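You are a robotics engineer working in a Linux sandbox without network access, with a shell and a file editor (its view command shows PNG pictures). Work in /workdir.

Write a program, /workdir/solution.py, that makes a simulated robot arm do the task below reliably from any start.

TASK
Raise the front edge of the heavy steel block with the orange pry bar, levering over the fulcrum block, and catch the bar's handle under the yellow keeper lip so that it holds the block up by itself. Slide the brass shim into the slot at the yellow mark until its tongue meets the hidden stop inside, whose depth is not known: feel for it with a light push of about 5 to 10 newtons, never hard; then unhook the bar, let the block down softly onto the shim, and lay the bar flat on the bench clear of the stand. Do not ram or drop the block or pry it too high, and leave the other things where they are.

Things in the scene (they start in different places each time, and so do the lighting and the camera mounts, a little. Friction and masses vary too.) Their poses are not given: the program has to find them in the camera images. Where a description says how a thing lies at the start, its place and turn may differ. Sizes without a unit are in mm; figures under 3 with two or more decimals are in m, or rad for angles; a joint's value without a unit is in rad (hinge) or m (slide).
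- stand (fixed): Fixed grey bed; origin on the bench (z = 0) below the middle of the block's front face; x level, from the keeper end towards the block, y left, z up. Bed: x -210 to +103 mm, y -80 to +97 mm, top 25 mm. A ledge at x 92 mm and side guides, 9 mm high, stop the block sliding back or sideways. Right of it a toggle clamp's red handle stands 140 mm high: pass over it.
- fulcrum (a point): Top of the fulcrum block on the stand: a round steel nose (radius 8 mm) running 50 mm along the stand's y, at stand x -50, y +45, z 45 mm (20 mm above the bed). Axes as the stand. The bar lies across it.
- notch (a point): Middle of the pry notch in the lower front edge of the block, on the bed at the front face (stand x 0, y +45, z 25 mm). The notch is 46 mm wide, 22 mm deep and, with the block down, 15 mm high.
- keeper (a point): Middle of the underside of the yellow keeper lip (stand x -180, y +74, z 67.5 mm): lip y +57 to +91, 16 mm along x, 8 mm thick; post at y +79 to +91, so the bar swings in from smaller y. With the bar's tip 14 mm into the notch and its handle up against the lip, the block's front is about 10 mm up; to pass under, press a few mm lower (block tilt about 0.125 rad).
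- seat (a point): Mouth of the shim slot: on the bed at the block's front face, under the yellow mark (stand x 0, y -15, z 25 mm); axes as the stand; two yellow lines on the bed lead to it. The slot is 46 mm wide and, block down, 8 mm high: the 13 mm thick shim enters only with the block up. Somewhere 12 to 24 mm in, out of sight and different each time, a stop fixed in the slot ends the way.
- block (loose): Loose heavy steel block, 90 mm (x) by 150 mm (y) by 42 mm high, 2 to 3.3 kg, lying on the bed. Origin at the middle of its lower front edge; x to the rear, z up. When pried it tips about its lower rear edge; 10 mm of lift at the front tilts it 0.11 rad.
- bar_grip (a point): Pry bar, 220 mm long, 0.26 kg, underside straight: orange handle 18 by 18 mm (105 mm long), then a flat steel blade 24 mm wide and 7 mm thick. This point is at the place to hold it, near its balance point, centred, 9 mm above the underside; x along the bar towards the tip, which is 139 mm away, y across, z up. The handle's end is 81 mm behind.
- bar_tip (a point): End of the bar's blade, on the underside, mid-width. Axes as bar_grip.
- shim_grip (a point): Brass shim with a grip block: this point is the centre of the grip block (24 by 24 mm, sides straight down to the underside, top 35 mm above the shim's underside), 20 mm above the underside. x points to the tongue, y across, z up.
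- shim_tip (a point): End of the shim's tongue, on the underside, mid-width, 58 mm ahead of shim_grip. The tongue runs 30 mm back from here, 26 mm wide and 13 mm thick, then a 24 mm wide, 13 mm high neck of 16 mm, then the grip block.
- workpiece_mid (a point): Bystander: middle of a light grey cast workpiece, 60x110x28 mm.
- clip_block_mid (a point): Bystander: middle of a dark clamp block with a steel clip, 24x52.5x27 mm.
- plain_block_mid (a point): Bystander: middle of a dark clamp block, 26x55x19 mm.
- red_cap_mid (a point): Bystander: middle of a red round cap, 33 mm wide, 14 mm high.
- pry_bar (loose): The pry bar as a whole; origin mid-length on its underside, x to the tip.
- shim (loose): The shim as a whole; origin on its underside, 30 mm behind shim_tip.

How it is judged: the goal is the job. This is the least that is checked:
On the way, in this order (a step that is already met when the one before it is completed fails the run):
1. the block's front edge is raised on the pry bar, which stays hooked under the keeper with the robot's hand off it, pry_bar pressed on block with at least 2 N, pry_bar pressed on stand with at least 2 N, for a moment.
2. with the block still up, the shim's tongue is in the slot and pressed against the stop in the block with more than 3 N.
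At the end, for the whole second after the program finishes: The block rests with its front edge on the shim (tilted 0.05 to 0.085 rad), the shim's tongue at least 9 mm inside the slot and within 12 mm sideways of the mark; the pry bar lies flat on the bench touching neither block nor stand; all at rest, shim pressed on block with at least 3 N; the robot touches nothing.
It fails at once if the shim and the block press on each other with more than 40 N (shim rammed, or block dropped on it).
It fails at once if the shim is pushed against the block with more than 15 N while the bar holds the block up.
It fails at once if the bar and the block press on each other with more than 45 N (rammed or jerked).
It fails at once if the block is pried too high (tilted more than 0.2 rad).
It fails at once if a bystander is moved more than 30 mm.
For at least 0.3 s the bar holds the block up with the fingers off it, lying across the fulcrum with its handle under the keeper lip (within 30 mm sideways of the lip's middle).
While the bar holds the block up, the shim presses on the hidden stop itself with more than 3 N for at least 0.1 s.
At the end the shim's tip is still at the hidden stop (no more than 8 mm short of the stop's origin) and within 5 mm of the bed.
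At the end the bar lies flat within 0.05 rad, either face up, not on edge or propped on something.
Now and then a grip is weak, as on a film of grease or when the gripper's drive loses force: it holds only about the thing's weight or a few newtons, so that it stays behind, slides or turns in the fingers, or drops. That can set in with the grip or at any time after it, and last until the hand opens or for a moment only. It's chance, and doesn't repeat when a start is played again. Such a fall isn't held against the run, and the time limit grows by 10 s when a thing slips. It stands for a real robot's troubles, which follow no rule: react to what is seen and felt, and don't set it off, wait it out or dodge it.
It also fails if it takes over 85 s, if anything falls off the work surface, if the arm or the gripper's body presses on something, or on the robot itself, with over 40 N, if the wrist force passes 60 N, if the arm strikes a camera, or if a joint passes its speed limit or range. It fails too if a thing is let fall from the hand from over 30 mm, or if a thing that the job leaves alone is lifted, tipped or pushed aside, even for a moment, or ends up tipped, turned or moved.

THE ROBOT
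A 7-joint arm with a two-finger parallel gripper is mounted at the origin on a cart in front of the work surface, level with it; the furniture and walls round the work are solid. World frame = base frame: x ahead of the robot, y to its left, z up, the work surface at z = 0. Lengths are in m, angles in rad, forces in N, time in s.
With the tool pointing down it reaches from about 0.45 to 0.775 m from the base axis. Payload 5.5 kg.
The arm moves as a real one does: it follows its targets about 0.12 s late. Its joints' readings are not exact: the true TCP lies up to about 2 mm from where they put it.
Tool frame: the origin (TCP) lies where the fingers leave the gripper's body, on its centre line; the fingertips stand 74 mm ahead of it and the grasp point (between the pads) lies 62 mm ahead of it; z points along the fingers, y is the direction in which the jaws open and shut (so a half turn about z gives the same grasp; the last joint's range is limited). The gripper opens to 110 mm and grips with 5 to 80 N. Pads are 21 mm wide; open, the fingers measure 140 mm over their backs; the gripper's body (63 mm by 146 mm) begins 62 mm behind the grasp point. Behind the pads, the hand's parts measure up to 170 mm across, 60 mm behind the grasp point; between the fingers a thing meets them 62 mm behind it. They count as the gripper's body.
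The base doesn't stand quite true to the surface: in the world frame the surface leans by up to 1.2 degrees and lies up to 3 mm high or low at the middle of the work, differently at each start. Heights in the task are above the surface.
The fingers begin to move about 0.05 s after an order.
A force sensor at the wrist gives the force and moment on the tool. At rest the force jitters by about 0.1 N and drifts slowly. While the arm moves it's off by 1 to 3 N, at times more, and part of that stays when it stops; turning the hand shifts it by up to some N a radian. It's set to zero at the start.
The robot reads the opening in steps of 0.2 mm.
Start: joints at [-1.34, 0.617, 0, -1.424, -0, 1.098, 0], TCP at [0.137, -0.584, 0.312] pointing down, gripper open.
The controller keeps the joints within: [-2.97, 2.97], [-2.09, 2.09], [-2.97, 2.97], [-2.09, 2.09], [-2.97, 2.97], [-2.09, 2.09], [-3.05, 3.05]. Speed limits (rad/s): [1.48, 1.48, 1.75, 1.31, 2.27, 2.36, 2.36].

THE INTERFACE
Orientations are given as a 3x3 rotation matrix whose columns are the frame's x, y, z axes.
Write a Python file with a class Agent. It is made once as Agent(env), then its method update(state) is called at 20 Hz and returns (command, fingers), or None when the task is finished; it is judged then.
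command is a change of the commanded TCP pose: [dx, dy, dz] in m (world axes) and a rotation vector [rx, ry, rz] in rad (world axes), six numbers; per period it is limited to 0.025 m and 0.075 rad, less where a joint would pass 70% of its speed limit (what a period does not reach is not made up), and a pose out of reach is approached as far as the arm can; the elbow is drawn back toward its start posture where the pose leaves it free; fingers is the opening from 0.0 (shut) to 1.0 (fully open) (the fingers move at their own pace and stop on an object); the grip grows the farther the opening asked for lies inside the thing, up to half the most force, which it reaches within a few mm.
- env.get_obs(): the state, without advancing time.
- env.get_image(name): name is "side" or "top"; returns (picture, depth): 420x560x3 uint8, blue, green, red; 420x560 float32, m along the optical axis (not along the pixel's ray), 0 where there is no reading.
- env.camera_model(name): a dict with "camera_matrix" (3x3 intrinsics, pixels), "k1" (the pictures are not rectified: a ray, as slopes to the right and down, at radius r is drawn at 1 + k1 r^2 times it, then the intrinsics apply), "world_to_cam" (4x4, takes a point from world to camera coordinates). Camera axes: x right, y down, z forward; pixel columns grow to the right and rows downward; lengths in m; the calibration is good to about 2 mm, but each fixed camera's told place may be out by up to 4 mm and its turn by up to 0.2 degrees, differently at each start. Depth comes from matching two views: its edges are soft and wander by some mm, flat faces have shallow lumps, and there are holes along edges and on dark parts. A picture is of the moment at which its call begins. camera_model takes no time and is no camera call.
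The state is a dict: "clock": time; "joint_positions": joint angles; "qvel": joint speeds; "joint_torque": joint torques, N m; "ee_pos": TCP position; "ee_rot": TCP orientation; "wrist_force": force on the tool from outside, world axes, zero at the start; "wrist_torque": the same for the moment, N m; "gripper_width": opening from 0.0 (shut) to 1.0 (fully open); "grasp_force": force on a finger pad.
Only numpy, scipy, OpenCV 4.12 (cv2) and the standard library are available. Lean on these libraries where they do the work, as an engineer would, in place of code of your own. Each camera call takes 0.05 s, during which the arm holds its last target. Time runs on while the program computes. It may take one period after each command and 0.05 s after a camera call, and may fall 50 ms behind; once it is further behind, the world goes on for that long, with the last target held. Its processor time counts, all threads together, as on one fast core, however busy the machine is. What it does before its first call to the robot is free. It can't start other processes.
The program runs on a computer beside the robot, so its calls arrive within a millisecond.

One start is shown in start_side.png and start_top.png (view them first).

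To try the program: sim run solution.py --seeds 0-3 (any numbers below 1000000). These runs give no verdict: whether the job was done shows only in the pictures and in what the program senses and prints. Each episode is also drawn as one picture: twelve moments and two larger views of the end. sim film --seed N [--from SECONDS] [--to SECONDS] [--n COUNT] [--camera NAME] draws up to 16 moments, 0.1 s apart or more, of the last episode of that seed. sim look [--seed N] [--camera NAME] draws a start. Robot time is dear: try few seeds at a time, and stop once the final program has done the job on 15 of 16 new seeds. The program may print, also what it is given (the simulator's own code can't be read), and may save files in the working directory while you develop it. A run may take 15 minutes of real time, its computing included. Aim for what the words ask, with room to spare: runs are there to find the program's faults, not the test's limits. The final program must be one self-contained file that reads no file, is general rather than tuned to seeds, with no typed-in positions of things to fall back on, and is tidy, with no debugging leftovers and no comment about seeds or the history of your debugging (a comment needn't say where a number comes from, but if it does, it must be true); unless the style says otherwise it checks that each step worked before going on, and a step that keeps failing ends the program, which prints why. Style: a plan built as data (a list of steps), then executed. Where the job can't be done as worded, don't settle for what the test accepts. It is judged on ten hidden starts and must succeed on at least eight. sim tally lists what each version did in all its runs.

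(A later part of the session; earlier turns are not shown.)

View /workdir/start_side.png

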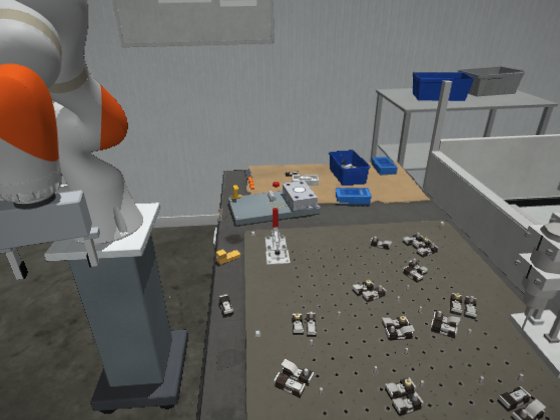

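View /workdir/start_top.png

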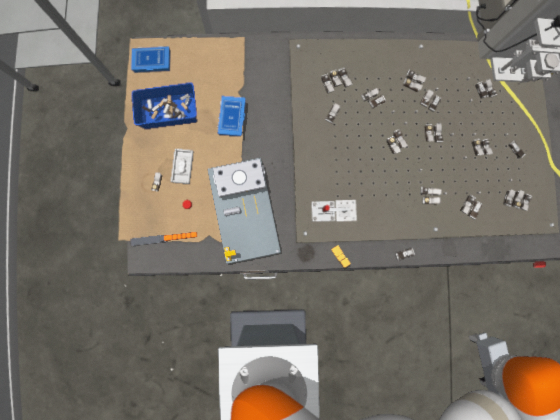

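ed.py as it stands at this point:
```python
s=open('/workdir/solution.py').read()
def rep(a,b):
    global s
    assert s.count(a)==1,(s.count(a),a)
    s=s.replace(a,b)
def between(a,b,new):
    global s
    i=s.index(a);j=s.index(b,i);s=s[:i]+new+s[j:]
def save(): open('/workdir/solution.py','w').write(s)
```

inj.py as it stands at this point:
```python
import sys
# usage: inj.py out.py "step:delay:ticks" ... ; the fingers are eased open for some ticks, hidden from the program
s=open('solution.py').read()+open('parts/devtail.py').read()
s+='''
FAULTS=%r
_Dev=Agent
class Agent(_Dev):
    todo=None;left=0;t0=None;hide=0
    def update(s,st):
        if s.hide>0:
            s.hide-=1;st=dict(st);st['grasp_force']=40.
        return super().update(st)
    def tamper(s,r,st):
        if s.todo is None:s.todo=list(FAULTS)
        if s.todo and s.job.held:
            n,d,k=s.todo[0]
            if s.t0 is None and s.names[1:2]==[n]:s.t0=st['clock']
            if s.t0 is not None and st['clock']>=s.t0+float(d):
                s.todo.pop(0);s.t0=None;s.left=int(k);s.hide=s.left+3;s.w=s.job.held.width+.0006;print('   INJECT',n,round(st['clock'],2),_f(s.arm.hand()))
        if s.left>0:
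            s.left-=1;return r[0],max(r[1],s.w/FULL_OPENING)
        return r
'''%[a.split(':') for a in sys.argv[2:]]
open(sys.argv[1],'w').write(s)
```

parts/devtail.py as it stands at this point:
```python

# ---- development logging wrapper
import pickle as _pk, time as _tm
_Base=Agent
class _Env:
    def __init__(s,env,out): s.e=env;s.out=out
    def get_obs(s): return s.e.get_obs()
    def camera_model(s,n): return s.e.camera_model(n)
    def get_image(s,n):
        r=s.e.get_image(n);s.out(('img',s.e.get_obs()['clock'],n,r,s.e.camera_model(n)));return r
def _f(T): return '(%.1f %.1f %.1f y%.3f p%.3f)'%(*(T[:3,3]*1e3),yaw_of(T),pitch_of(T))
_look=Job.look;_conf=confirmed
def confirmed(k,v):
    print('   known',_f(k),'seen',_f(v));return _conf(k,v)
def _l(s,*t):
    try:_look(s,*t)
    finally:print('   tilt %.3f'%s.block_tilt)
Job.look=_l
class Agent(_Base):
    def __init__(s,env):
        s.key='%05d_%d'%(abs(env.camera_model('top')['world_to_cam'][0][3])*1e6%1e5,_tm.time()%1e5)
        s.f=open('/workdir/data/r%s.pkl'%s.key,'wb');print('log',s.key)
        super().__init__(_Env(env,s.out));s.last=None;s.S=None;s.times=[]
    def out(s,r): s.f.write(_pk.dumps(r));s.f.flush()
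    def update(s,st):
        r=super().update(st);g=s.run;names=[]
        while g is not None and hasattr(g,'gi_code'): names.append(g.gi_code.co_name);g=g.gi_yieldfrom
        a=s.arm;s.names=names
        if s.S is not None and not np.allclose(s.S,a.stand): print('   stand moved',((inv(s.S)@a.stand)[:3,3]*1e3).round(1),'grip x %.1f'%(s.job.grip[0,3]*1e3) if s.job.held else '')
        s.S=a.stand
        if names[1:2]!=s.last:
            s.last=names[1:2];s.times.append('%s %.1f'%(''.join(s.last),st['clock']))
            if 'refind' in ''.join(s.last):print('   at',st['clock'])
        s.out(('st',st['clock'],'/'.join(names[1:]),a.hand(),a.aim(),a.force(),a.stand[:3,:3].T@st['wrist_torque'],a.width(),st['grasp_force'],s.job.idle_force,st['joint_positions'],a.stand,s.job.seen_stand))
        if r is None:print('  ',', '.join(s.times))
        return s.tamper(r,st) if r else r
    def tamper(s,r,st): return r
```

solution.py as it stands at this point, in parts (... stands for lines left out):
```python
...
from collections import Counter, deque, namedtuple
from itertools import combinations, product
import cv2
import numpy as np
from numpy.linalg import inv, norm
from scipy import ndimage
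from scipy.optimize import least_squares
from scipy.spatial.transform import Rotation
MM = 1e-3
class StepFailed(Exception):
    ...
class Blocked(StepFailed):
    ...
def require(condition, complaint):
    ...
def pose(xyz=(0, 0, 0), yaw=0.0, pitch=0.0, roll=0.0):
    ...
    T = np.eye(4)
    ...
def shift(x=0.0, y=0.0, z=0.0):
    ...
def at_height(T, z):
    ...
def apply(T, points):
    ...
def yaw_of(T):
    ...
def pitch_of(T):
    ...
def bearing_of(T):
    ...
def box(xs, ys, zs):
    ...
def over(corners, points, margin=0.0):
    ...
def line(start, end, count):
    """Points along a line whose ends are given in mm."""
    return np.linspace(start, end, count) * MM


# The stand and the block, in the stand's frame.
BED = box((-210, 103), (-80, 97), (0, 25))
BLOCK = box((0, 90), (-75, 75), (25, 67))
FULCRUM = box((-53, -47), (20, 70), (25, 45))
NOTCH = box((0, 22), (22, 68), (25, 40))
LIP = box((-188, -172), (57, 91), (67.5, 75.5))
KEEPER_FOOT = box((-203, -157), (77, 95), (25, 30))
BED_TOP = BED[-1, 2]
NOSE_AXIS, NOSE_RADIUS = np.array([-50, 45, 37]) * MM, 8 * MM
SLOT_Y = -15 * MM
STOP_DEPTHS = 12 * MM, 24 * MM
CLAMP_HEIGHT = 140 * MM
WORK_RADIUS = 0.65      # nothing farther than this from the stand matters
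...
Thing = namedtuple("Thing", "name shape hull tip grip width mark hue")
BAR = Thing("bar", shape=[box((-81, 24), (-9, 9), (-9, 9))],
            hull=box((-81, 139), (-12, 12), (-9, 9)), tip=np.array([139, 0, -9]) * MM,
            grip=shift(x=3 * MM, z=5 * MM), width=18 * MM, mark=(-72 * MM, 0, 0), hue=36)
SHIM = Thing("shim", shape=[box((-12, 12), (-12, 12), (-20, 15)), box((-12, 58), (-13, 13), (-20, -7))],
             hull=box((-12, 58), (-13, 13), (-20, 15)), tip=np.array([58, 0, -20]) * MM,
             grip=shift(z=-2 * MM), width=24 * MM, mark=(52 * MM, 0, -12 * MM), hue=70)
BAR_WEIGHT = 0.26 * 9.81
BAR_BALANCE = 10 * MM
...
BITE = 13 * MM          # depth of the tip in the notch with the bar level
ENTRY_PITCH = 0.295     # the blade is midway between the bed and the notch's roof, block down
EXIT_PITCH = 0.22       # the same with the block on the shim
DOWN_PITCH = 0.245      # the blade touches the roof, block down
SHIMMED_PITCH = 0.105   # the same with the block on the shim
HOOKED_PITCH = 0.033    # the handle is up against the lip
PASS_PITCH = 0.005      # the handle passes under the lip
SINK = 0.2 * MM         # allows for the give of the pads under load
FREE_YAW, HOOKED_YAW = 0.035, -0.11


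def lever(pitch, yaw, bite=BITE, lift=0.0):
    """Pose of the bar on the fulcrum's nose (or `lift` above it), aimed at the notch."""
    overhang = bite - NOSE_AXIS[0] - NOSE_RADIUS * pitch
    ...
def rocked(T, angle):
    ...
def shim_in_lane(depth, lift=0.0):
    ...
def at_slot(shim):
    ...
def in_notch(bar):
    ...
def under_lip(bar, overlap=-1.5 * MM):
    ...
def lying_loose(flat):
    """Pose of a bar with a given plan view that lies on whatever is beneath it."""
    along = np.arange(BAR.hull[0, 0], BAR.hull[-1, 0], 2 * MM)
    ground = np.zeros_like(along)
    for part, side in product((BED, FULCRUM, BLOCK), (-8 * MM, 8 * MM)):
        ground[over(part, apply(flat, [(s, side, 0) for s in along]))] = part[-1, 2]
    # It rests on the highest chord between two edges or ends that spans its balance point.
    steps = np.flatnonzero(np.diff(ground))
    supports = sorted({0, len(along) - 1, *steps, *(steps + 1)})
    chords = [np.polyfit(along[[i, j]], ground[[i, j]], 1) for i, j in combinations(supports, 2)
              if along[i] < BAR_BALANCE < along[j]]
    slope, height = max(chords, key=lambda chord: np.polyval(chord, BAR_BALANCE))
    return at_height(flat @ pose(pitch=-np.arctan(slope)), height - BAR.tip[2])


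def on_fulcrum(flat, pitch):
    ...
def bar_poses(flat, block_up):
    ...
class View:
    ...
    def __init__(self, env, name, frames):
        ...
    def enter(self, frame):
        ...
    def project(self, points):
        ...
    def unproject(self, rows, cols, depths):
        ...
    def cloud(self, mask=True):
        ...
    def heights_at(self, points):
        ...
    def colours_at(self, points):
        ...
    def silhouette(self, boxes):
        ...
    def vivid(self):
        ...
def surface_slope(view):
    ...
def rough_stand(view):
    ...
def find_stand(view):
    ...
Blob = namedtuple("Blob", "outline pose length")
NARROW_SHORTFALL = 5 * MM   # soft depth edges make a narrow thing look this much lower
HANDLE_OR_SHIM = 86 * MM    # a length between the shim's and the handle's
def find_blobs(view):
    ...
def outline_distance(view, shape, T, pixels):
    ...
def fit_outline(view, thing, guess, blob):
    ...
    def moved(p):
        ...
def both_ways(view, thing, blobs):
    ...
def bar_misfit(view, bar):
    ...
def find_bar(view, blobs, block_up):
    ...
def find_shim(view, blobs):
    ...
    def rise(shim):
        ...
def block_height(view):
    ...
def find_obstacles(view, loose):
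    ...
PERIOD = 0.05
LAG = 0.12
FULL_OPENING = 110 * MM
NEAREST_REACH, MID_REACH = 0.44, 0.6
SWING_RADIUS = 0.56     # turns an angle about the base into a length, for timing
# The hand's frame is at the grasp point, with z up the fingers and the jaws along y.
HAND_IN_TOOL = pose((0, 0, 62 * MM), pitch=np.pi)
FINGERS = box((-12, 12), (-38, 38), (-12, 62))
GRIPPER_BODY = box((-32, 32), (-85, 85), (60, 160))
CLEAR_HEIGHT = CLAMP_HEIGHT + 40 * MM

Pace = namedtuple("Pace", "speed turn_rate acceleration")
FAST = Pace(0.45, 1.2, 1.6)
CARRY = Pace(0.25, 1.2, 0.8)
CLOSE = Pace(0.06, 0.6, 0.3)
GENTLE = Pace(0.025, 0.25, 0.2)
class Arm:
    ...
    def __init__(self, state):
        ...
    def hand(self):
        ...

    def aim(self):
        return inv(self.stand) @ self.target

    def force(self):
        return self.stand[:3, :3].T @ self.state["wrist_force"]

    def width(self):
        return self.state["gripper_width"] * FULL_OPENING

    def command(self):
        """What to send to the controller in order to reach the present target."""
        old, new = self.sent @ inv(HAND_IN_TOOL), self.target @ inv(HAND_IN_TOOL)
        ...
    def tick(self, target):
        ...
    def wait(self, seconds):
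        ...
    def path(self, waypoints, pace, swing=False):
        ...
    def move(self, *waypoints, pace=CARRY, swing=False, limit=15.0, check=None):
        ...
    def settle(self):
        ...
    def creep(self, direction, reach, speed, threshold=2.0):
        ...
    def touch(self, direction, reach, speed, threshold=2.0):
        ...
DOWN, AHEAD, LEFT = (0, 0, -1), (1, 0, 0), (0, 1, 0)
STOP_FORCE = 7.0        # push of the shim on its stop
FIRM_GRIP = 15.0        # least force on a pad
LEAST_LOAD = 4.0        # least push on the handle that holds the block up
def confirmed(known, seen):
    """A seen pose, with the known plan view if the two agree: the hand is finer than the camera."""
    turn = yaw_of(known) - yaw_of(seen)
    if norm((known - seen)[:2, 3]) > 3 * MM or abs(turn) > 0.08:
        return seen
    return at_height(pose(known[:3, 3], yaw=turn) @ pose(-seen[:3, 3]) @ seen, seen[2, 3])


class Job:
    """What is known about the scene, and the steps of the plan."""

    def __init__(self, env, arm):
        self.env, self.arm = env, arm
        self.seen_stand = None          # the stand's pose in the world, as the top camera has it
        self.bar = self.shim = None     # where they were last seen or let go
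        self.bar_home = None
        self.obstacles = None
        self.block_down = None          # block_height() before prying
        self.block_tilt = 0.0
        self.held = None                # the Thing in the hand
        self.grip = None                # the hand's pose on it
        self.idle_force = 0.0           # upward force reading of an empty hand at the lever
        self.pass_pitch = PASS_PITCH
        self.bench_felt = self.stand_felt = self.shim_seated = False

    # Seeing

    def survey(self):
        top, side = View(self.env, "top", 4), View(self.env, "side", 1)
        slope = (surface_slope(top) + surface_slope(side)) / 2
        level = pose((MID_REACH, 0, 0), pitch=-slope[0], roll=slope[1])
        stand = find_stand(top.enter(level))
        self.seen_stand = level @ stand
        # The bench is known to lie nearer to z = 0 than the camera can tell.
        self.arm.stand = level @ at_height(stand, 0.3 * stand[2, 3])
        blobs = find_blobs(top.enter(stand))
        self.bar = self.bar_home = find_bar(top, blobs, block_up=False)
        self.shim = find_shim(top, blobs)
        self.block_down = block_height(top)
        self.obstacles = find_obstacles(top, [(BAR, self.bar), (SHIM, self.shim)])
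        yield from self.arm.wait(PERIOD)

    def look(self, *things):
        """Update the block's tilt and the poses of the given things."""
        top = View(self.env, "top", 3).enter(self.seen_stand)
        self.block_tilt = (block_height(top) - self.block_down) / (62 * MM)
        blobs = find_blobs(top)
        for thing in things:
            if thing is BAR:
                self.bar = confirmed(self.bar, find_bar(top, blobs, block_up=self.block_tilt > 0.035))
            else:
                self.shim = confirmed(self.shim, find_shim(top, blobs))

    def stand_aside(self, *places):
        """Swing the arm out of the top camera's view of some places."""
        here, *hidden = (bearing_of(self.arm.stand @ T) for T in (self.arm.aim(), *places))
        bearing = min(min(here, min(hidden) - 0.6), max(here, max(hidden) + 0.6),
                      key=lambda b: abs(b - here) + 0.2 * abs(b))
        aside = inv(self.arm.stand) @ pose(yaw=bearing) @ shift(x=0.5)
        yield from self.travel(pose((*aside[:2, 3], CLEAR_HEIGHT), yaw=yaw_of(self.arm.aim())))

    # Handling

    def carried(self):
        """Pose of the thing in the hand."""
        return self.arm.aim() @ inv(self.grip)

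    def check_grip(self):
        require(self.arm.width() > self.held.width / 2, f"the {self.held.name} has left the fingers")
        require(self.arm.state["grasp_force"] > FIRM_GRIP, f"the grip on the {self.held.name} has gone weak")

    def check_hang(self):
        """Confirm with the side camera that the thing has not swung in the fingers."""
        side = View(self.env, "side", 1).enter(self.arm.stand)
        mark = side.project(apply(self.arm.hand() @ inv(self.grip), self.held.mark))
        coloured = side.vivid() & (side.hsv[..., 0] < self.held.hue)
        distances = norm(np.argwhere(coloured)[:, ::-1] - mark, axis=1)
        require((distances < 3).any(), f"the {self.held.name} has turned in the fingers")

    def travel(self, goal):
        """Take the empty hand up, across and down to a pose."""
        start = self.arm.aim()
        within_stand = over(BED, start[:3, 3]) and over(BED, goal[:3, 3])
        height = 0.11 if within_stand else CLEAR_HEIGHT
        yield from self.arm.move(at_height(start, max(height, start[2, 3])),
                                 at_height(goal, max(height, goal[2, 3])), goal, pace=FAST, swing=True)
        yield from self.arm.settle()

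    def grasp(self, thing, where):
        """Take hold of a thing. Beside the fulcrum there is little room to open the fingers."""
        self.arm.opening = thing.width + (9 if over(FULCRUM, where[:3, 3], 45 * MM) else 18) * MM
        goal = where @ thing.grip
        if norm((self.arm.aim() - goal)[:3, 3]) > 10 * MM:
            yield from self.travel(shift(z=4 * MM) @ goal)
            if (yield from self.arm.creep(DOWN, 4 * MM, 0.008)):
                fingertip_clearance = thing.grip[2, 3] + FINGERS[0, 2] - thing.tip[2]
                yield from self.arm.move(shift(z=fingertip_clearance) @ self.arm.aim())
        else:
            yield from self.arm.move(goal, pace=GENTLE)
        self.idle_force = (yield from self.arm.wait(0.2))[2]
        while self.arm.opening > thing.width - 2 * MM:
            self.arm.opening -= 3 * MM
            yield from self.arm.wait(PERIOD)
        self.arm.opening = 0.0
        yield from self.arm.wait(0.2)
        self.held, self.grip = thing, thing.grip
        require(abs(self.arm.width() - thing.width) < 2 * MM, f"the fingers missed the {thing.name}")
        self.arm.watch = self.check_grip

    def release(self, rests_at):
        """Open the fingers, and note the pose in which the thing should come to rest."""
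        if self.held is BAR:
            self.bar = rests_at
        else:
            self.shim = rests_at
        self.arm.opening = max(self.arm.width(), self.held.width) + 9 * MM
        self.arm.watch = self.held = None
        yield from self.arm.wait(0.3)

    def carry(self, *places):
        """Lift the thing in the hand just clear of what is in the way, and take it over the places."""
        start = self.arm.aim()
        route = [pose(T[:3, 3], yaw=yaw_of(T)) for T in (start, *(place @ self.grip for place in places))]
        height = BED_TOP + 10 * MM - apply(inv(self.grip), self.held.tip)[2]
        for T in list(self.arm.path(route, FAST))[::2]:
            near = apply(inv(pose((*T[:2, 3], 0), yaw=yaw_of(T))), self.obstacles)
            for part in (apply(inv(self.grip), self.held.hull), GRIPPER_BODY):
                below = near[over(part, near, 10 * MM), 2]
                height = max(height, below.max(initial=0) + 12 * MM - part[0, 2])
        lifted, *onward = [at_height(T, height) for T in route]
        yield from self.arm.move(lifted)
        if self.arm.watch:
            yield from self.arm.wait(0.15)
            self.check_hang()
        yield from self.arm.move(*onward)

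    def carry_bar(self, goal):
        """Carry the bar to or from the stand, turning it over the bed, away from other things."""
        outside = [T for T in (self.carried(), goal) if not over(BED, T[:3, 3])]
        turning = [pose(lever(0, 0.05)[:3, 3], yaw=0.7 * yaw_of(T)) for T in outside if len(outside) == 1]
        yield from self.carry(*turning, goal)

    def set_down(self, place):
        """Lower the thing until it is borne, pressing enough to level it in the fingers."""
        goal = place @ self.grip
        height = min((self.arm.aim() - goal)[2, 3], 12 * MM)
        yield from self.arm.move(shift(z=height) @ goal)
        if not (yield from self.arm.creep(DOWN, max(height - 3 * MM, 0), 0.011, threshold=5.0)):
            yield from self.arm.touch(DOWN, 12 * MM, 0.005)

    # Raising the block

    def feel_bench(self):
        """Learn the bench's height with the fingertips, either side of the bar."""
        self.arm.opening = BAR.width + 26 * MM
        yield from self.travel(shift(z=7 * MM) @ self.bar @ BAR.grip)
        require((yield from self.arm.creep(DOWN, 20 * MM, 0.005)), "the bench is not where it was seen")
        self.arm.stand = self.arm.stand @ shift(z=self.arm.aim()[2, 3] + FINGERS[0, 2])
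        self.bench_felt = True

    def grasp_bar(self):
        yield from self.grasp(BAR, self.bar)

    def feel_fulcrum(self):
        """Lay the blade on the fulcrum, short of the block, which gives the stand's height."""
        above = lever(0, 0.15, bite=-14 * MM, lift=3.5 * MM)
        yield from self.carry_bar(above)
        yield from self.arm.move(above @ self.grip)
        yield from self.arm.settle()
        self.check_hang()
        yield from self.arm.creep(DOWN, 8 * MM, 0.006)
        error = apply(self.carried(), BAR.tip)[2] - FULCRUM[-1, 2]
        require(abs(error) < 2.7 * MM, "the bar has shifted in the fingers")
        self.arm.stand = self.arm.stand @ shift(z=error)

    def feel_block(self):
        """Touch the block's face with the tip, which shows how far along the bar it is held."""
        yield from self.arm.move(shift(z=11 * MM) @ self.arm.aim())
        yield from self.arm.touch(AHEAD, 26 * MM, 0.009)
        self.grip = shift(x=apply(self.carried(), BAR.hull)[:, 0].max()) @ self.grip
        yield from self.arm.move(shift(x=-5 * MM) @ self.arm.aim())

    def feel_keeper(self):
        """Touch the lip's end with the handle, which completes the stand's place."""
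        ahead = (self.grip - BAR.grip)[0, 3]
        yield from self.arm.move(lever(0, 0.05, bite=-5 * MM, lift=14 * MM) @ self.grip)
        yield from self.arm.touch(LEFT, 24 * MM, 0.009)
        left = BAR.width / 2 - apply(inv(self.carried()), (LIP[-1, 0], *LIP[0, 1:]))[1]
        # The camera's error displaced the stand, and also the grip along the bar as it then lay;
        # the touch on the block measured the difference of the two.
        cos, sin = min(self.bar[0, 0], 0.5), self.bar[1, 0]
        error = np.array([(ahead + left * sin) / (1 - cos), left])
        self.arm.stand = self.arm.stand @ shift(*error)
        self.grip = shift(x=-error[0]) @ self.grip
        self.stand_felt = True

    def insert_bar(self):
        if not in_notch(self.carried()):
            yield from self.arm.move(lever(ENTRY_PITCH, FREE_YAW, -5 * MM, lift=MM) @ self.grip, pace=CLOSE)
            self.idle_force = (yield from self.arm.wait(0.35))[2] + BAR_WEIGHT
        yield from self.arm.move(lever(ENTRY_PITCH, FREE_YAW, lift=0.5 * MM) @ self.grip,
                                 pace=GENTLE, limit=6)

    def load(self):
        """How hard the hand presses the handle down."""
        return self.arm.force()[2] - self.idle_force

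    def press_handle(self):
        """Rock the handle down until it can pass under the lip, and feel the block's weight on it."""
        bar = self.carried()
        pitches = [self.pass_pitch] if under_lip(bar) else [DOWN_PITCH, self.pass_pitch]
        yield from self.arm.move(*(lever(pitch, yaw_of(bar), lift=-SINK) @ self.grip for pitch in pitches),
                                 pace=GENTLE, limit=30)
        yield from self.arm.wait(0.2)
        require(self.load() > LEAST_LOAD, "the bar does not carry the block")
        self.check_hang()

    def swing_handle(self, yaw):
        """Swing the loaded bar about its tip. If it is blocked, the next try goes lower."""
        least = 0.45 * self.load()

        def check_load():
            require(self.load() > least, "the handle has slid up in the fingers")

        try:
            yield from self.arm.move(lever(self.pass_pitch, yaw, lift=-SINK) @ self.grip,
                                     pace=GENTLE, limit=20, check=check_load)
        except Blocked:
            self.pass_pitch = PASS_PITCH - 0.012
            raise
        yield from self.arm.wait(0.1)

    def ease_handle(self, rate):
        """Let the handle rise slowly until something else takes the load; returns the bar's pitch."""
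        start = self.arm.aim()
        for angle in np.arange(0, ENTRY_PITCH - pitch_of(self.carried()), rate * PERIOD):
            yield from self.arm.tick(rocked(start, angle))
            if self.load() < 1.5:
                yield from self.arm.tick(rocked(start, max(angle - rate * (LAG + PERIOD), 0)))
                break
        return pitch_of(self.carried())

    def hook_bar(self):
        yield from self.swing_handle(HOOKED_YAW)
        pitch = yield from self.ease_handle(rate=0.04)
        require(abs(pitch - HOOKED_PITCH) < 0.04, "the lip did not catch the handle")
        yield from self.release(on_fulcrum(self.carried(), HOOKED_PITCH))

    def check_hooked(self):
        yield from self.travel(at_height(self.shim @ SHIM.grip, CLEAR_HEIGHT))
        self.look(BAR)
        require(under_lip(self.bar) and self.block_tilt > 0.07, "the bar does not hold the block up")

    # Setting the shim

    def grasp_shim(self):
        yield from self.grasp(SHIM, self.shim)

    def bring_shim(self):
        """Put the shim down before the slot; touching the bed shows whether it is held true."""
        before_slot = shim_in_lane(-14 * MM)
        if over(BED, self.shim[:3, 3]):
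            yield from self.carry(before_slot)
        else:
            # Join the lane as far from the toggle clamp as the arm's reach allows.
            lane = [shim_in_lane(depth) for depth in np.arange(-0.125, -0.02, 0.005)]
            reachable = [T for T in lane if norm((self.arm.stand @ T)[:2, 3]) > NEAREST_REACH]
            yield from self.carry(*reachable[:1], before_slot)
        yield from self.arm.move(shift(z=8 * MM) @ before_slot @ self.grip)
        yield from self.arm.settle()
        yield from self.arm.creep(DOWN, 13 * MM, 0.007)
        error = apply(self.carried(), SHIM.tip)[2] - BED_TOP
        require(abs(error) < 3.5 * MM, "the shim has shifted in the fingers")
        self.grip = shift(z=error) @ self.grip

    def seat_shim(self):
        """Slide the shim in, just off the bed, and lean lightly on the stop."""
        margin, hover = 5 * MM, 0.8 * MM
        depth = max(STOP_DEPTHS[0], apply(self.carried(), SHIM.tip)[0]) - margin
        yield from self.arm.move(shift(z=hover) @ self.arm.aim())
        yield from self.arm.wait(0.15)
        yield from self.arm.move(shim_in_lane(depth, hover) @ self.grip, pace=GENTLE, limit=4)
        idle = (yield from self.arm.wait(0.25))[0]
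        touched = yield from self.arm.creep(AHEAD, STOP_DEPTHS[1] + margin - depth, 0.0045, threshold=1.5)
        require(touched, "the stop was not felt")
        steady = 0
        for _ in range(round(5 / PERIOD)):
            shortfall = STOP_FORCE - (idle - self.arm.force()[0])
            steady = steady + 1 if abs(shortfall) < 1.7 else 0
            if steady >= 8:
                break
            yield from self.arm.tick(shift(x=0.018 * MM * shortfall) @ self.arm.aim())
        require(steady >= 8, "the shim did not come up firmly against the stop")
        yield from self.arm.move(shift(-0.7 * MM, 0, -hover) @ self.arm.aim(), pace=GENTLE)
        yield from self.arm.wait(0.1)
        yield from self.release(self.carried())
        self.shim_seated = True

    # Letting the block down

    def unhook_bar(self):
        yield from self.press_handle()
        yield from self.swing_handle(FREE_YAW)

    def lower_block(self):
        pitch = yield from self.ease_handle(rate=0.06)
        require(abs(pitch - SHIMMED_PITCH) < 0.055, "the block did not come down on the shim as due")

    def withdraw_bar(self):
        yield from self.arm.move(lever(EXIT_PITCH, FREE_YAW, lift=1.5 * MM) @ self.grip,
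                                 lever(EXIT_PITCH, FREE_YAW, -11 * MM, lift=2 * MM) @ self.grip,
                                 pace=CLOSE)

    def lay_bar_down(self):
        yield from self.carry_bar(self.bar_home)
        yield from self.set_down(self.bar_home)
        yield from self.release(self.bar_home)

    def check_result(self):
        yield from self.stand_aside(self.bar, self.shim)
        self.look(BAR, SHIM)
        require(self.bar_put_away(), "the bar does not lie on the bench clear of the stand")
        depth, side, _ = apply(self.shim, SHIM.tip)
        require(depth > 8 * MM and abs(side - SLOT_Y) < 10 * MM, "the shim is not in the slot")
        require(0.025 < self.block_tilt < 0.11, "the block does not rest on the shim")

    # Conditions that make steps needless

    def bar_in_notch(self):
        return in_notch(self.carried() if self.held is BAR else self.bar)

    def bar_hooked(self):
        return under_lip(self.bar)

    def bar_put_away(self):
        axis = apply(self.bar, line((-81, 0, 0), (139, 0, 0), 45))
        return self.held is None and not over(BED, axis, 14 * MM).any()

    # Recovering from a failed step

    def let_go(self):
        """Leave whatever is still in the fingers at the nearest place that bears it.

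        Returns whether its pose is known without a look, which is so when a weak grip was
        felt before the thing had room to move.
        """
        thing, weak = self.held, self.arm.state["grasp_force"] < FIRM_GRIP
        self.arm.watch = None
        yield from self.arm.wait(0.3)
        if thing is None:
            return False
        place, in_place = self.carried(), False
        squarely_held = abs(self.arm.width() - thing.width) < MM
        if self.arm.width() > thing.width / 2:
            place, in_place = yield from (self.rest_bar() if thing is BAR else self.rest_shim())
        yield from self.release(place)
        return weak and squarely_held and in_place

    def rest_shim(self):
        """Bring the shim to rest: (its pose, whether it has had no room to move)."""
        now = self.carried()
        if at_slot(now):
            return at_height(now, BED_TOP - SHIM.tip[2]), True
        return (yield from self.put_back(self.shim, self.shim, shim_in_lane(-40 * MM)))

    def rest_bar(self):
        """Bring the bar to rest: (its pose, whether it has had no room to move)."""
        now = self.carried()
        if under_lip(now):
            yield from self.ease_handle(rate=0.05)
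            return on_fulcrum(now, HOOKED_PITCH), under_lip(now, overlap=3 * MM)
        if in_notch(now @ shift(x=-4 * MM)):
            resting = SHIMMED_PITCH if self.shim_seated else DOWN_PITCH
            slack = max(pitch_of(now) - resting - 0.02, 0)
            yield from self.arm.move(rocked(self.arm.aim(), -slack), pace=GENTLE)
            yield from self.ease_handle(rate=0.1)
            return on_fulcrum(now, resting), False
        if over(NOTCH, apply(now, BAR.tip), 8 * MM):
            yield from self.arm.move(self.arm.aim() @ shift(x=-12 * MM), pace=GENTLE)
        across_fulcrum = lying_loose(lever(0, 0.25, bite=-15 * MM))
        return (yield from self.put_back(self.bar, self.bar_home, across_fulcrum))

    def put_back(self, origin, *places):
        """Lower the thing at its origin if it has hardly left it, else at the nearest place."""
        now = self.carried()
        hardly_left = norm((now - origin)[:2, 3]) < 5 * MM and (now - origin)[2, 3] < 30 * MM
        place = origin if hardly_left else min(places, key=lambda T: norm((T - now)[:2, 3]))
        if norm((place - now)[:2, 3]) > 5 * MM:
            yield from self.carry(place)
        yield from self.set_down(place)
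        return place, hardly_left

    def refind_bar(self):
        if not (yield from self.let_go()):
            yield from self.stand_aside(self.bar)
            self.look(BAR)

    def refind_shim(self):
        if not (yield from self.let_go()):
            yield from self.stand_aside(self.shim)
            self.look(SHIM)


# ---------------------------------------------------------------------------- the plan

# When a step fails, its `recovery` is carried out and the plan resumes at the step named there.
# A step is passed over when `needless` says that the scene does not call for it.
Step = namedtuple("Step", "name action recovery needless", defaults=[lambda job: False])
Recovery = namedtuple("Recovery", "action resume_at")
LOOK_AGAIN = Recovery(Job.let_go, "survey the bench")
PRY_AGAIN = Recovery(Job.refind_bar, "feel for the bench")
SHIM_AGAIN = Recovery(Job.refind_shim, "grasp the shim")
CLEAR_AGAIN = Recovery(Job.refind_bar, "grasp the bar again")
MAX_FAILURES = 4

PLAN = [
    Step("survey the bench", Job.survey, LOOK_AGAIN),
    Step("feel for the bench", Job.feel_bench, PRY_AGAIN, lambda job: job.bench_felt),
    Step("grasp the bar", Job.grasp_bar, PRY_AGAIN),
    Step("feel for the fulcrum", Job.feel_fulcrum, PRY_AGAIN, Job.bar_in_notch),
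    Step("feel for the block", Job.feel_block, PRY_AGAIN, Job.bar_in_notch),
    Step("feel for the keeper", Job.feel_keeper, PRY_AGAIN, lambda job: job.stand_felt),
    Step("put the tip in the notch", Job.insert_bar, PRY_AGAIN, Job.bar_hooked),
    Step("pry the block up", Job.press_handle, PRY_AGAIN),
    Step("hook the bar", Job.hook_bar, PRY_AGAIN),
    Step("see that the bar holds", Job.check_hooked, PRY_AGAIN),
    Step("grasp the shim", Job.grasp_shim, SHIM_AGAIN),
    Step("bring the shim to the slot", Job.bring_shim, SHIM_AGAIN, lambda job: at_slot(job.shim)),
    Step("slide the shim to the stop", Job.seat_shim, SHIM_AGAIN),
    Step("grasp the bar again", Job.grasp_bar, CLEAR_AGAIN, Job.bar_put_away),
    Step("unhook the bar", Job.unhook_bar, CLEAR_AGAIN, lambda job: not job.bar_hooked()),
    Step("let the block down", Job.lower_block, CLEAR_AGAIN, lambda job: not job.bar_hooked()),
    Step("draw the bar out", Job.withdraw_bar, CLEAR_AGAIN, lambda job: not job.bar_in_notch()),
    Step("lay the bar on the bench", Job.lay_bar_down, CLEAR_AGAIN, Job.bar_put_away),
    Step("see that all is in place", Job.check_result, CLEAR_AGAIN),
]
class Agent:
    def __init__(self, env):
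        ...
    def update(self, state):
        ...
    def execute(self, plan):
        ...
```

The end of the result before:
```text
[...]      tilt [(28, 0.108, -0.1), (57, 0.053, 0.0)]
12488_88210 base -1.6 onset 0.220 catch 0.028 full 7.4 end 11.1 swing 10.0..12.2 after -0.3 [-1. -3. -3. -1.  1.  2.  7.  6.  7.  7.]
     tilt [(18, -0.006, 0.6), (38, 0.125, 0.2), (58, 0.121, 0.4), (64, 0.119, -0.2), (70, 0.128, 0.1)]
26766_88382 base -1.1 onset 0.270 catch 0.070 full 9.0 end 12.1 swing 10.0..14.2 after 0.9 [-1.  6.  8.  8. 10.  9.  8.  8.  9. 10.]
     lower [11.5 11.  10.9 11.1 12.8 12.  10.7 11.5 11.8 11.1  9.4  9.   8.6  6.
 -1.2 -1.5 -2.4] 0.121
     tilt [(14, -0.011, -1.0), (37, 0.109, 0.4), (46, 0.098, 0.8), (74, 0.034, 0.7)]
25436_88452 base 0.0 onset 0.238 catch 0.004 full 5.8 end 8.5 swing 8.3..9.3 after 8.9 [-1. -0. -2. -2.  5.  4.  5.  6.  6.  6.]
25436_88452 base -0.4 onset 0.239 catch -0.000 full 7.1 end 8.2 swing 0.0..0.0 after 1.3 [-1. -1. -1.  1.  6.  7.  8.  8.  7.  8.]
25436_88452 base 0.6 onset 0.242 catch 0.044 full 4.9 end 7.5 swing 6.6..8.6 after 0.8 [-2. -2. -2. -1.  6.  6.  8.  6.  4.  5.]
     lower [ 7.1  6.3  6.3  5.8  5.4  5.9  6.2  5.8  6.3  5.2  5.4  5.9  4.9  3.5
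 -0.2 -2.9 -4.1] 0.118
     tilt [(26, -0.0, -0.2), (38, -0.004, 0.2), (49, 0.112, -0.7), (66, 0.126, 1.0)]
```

```bash
cd /workdir; python3 - <<'E'
from ed import *
rep('''    def width(self):''','''    def moment_about(self, point):
        """Pitching moment on the hand about a point, less that of the hand's own weight."""
        hand = self.hand()
        at_sensor = self.stand[:3, :3].T @ self.state["wrist_torque"]
        moment = at_sensor + np.cross(apply(hand, SENSOR) - point, self.force())
        return moment[1] + HAND_MOMENT * hand[0, 2]

    def width(self):''')
rep("CLEAR_HEIGHT = CLAMP","SENSOR = (0, 0, 0.185)  # the point about which the wrist moment is read (measured)\nHAND_MOMENT = 1.44      # N m of that moment per unit sine of the empty hand's tilt (measured)\nCLEAR_HEIGHT = CLAMP")
rep("FINGERS = box((-12, 12), (-38, 38), (-12, 62))\n","FINGER = box((-11, 11), (0, 15), (-12, 62))     # the left one, shut\n")
import ed;ed.s=ed.s.replace("FINGERS[0, 2]","FINGER[0, 2]")
rep("self.idle_force = 0.0           # upward force reading of an empty hand at the lever","self.idle_effort = np.zeros(2)  # effort() of an empty hand")
rep("        self.idle_force = (yield from self.arm.wait(0.2))[2]\n","        self.idle_effort = yield from self.mean_effort()\n")
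rep("            self.idle_force = (yield from self.arm.wait(0.35))[2] + BAR_WEIGHT\n","            yield from self.arm.wait(0.15)\n            self.idle_effort = (yield from self.mean_effort()) + BAR_WEIGHT\n")
between("    def load(self","    def swing_handle",'''    def effort(self):
        """The push on the handle, as read from the force and from the moment about the fulcrum."""
        moment = self.arm.moment_about(NOSE_AXIS + (0, 0, NOSE_RADIUS))
        return np.array([self.arm.force()[2], moment / LEVER_ARM])

    def mean_effort(self):
        efforts = []
        for _ in range(4):
            yield from self.arm.wait(PERIOD)
            efforts.append(self.effort())
        return np.mean(efforts, axis=0)

    def load(self):
        """How hard the hand levers. The force alone misses what the pads pass on by twisting."""
        return max(self.effort() - self.idle_effort)

    def rock_to(self, pitch, check=None):
        bar = lever(pitch, yaw_of(self.carried()), lift=-SINK)
        yield from self.arm.move(bar @ self.grip, pace=GENTLE, limit=30, check=check)
        self.borne = max((yield from self.mean_effort()) - self.idle_effort)

    def take_up_block(self):
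        """Start to lift the block. The pitch at which its weight sets in shows how the bar is held."""
        trace = []
        yield from self.rock_to(0.16, lambda: trace.append((self.arm.hand(), self.load())))
        require(self.borne > LEAST_LOAD / 2, "the bar does not take up the block")
        onset = next((hand for hand, load in trace if load > 0.65 * self.borne), trace[-1][0])
        error = DOWN_PITCH - TAKE_UP - pitch_of(onset @ inv(self.grip))
        require(abs(error) < 0.06, "the bar has shifted in the fingers")
        error -= np.clip(error, -0.01, 0.01)
        self.grip = inv(rocked(self.carried(), error)) @ self.arm.aim()

    def press_handle(self):
        """Rock the handle down until it can pass under the lip, and feel the block's weight on it."""
        yield from self.rock_to(self.pass_pitch)
        require(self.borne > LEAST_LOAD, "the bar does not carry the block")
        self.check_hang()

''')
rep('''        least = 0.45 * self.load()

        def check_load():
            require(self.load() > least,''','''        def check_load():
            require(self.load() > 0.5 * self.borne,''')
rep("if self.load() < 1.5:","if self.load() < max(0.3 * self.borne, 2.0):")
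rep("        self.pass_pitch = PASS_PITCH\n","        self.borne = 0.0                # load() after the last press\n        self.pass_pitch = PASS_PITCH\n")
rep("SINK = 0.2","TAKE_UP = 0.015         # the turn past DOWN_PITCH by which the block's weight is felt\nLEVER_ARM = 72 * MM     # from the fulcrum to the hand\nSINK = 0.2")
rep('''    Step("pry the block up"''','''    Step("take up the block's weight", Job.take_up_block, PRY_AGAIN, Job.bar_hooked),
    Step("pry the block up"''')
rep("short of the block, which gives the stand's height.","short of the block, which shows how high the bar is held.")
rep('''"the bar has shifted in the fingers")
        self.arm.stand = self.arm.stand @ shift(z=error)''','''"the bar has shifted in the fingers")
        self.grip = shift(z=error) @ self.grip''')
rep('''        yield from self.arm.move(shift(z=8 * MM) @ before_slot @ self.grip)
        yield from self.arm.settle()
        yield from self.arm.creep(DOWN, 13 * MM, 0.007)
''','''        yield from self.set_down(before_slot)
''')
between("    def set_down","    # Raising the block",'''    def set_down(self, place):
        """Lower the thing until it is borne; slowly, since it may hang lower than it was taken."""
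        goal = place @ self.grip
        overlap = self.held.hull[-1, 2] - self.held.grip[2, 3] - FINGER[0, 2]
        height = min((self.arm.aim() - goal)[2, 3], 0.8 * overlap)
        yield from self.arm.move(shift(z=height) @ goal)
        if not (yield from self.arm.creep(DOWN, max(height - 2.5 * MM, 0), 0.013, threshold=4.0)):
            touched = yield from self.arm.creep(DOWN, 12 * MM, 0.005)
            require(touched, f"nothing bears the {self.held.name}")

''')
rep("height = BED_TOP + 10 * MM - apply","height = BED_TOP + 23 * MM - apply")
rep("block_up=self.block_tilt > 0.035))","self.block_up()))")
rep("under_lip(self.bar) and self.block_tilt > 0.07","self.bar_hooked() and self.block_up()")
rep('''    def bar_in_notch(self):''','''    def block_up(self):
        return self.shim_seated or self.block_tilt > 0.06

    def bar_in_notch(self):''')
rep("    # Conditions that make steps needless","    # The state of the scene")
rep("0.025 < self.block_tilt < 0.11","0.02 < self.block_tilt < 0.115")
rep('View(self.env, "top", 4)','View(self.env, "top", 6)');rep('View(self.env, "top", 3)','View(self.env, "top", 4)')
between("    def grasp(self","        if norm((self.arm.aim() - goal)",'''    def choose_grip(self, thing, where):
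        """(grip, opening) with which the fingers keep clear of the stand's parts and of the shim."""
        solids = [KEEPER_FOOT, LIP, FULCRUM_FOOT, BLOCK]
        if thing is BAR:
            solids.append(np.sort(apply(self.shim, SHIM.hull), axis=0))
        soles = box(np.linspace(-11, 11, 4), np.linspace(0, 15, 3), [-12])
        for gap, along in product((18, 9, 5), (0, 6, -6, -12)):
            grip, opening = shift(x=along * MM) @ thing.grip, thing.width + gap * MM
            left = soles + (0, opening / 2, 0)
            tips = apply(where @ grip, np.vstack([left, left * (1, -1, 1)]))
            clear = not any((over(part, tips, 2 * MM) & (tips[:, 2] < part[-1, 2])).any() for part in solids)
            if clear and (thing is BAR or along == 0):
                return grip, opening
        raise StepFailed(f"there is no room for the fingers round the {thing.name}")

    def grasp(self, thing, where):
        self.grip, self.arm.opening = self.choose_grip(thing, where)
        goal = where @ self.grip
''')
rep("self.held, self.grip = thing, thing.grip","self.held = thing")
rep("FULCRUM = box((-53, -47), (20, 70), (25, 45))\n","FULCRUM = box((-58, -42), (20, 70), (25, 45))\nFULCRUM_CREST = box((-53, -47), (20, 70), (25, 45))\n")
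rep("FULCRUM_FOOT","FULCRUM");rep("product((BED, FULCRUM, BLOCK)","product((BED, FULCRUM_CREST, BLOCK)")
rep('''        self.grip = shift(x=apply(self.carried(), BAR.hull)[:, 0].max()) @ self.grip
''','''        self.overshoot = apply(self.carried(), BAR.hull)[:, 0].max()
        self.grip = shift(x=self.overshoot) @ self.grip
''')
rep("        ahead = (self.grip - BAR.grip)[0, 3]\n","")
rep("[(ahead + left","[(self.overshoot + left")
rep("        self.idle_effort = np.zeros(2)","        self.overshoot = 0.0            # how much later than due the tip met the block\n        self.idle_effort = np.zeros(2)")
save()
E
sed -i 's/s.job.idle_force/a.force()[2]-s.job.load()/' parts/devtail.py
cat >> parts/devtail.py <<'E'
_tu=Job.take_up_block;_eh=Job.ease_handle
def _t(s):
    yield from _tu(s);print('   takeup borne %.1f grip'%s.borne,_f(s.grip))
def _e(s,rate):
    p=yield from _eh(s,rate);print('   eased at %.3f borne %.1f'%(p,s.borne));return p
Job.ease_handle=_e
_t.__code__=_t.__code__.replace(co_name='take_up')
PLAN[:]=[p._replace(action=_t) if p.action is _tu else p for p in PLAN]
E
python3 inj.py i1.py feel_fulcrum:1.9:8 bring_shim:1.3:10; python3 inj.py i2.py bring_shim:2.0:3 lay_bar_down:2.2:8;python3 inj.py i3.py lower_block:0.5:5 lay_bar_down:0.9:8;  (sim run i1.py --seeds 12; sim run i2.py --seeds 11; sim run i3.py --seeds 13) 2>&1
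```

```text
seed 12: ran (18.01 s, 0.36 s of it while the program computed)
  peaks (forces smoothed over 0.04 s; joint_speed as a share of its limit): {'wrist_N': 21.92, 'joint_speed': 0.52}
  printed:
    log 43699_88598
       stand moved [0.  0.  0.5] 
       INJECT feel_fulcrum 10.36 (-137.8 100.7 101.4 y1.105 p0.000)
    Could not feel for the fulcrum: the bar has left the fingers. Trying again.
       at 10.9083
       known (-135.4 32.9 96.5 y0.679 p0.000) seen (-85.6 37.3 34.0 y1.415 p-0.000)
       tilt -0.002
    Could not grasp the bar: there is no room for the fingers round the bar. Trying again.
       known (-85.6 37.3 34.0 y1.415 p-0.000) seen (-85.6 37.3 34.0 y1.415 p-0.000)
       tilt -0.010
    Could not grasp the bar: there is no room for the fingers round the bar. Trying again.
       known (-85.6 37.3 34.0 y1.415 p-0.000) seen (-85.6 37.3 34.0 y1.415 p-0.000)
       tilt -0.001
    Could not grasp the bar: there is no room for the fingers round the bar. Trying again.
       known (-85.6 37.3 34.0 y1.415 p-0.000) seen (-85.6 37.3 34.0 y1.415 p-0.000)
       tilt 0.006
    Giving up: could not grasp the bar: there is no room for the fingers round the bar.
       survey 0.0, feel_bench 0.8, grasp_bar 7.5, feel_fulcrum 8.5, refind_bar 10.9,  16.5
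seed 12 drawn, picture: /workdir/pics/film_23_12.png
1 run
seed 11: stopped at 38.23 s: the force at the wrist passed 60 N (38.23 s, 0.33 s of it while the program computed)
  peaks (forces smoothed over 0.04 s; joint_speed as a share of its limit): {'wrist_N': 75.36, 'joint_speed': 0.55}
  printed:
    log 25436_88614
       stand moved [ 0.   0.  -3.5] 
       stand moved [3.1 0.3 0. ] grip x 2.3
       takeup borne 5.3 grip (2.3 0.0 5.0 y0.000 p0.000)
       eased at 0.032 borne 7.9
       known (-124.8 60.3 56.5 y-0.110 p0.033) seen (-124.0 59.2 56.4 y-0.137 p0.033)
       tilt 0.111
       INJECT bring_shim 33.18 (-173.5 -146.4 66.0 y0.129 p0.000)
    Could not bring the shim to the slot: the shim has left the fingers. Trying again.
       at 33.4833
       known (-166.6 -59.1 68.0 y0.043 p0.000) seen (-180.6 -95.9 20.0 y-0.132 p-0.000)
       tilt 0.113
seed 11 drawn, picture: /workdir/pics/film_24_11.png
1 run
seed 13: ran (72.99 s, 0.34 s of it while the program computed)
  peaks (forces smoothed over 0.04 s; joint_speed as a share of its limit): {'wrist_N': 16.86, 'joint_speed': 0.6}
  printed:
    log 04442_88643
       stand moved [ 0.  -0.  -0.7] 
       stand moved [-2.3 -0.6  0. ] grip x 2.8
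       takeup borne 8.1 grip (2.8 0.0 4.4 y0.000 p-0.000)
       eased at 0.034 borne 11.2
       known (-124.8 60.3 56.5 y-0.110 p0.033) seen (-124.5 59.3 56.5 y-0.143 p0.033)
       tilt 0.107
       INJECT lower_block 48.34 (-122.4 40.6 60.9 y0.035 p0.025)
       eased at 0.028 borne 11.9
    Could not let the block down: the block did not come down on the shim as due. Trying again.
       at 48.4917
       eased at 0.028 borne 11.9
       known (-125.6 40.1 62.1 y0.035 p0.105) seen (-116.8 40.0 61.1 y0.032 p0.105)
       tilt 0.050
       INJECT lay_bar_down 56.74 (-141.1 40.2 102.9 y0.041 p0.000)
    Could not lay the bar on the bench: the bar has left the fingers. Trying again.
       at 57.2917
       known (-137.6 39.0 98.0 y0.515 p-0.001) seen (-150.7 40.7 41.5 y-0.000 p-0.126)
       tilt 0.055
       known (-160.3 237.6 9.0 y1.866 p-0.000) seen (-160.1 237.8 9.0 y1.852 p-0.000)
       known (-38.8 -16.0 45.0 y-0.000 p-0.000) seen (-35.0 -16.3 45.0 y-0.011 p-0.000)
       tilt 0.055
    Done: the block rests on the shim and the bar lies on the bench.
       survey 0.0, feel_bench 0.7, grasp_bar 8.1, feel_fulcrum 9.1, feel_block 14.4, feel_keeper 16.5, insert_bar 18.6, take_up 21.0, press_handle 22.0, hook_bar 23.2, check_hooked 26.0, grasp_shim 28.3, bring_shim 30.9, seat_shim 36.5, grasp_bar 43.0, unhook_bar 45.8, lower_block 47.8, refind_bar 48.5, grasp_bar 51.3, withdraw_bar 54.7, lay_bar_down 55.8, refind_bar 57.3, grasp_bar 59.8, lay_bar_down 63.3, check_result 69.4,  71.5
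seed 13 drawn, picture: /workdir/pics/film_25_13.png
1 run
```

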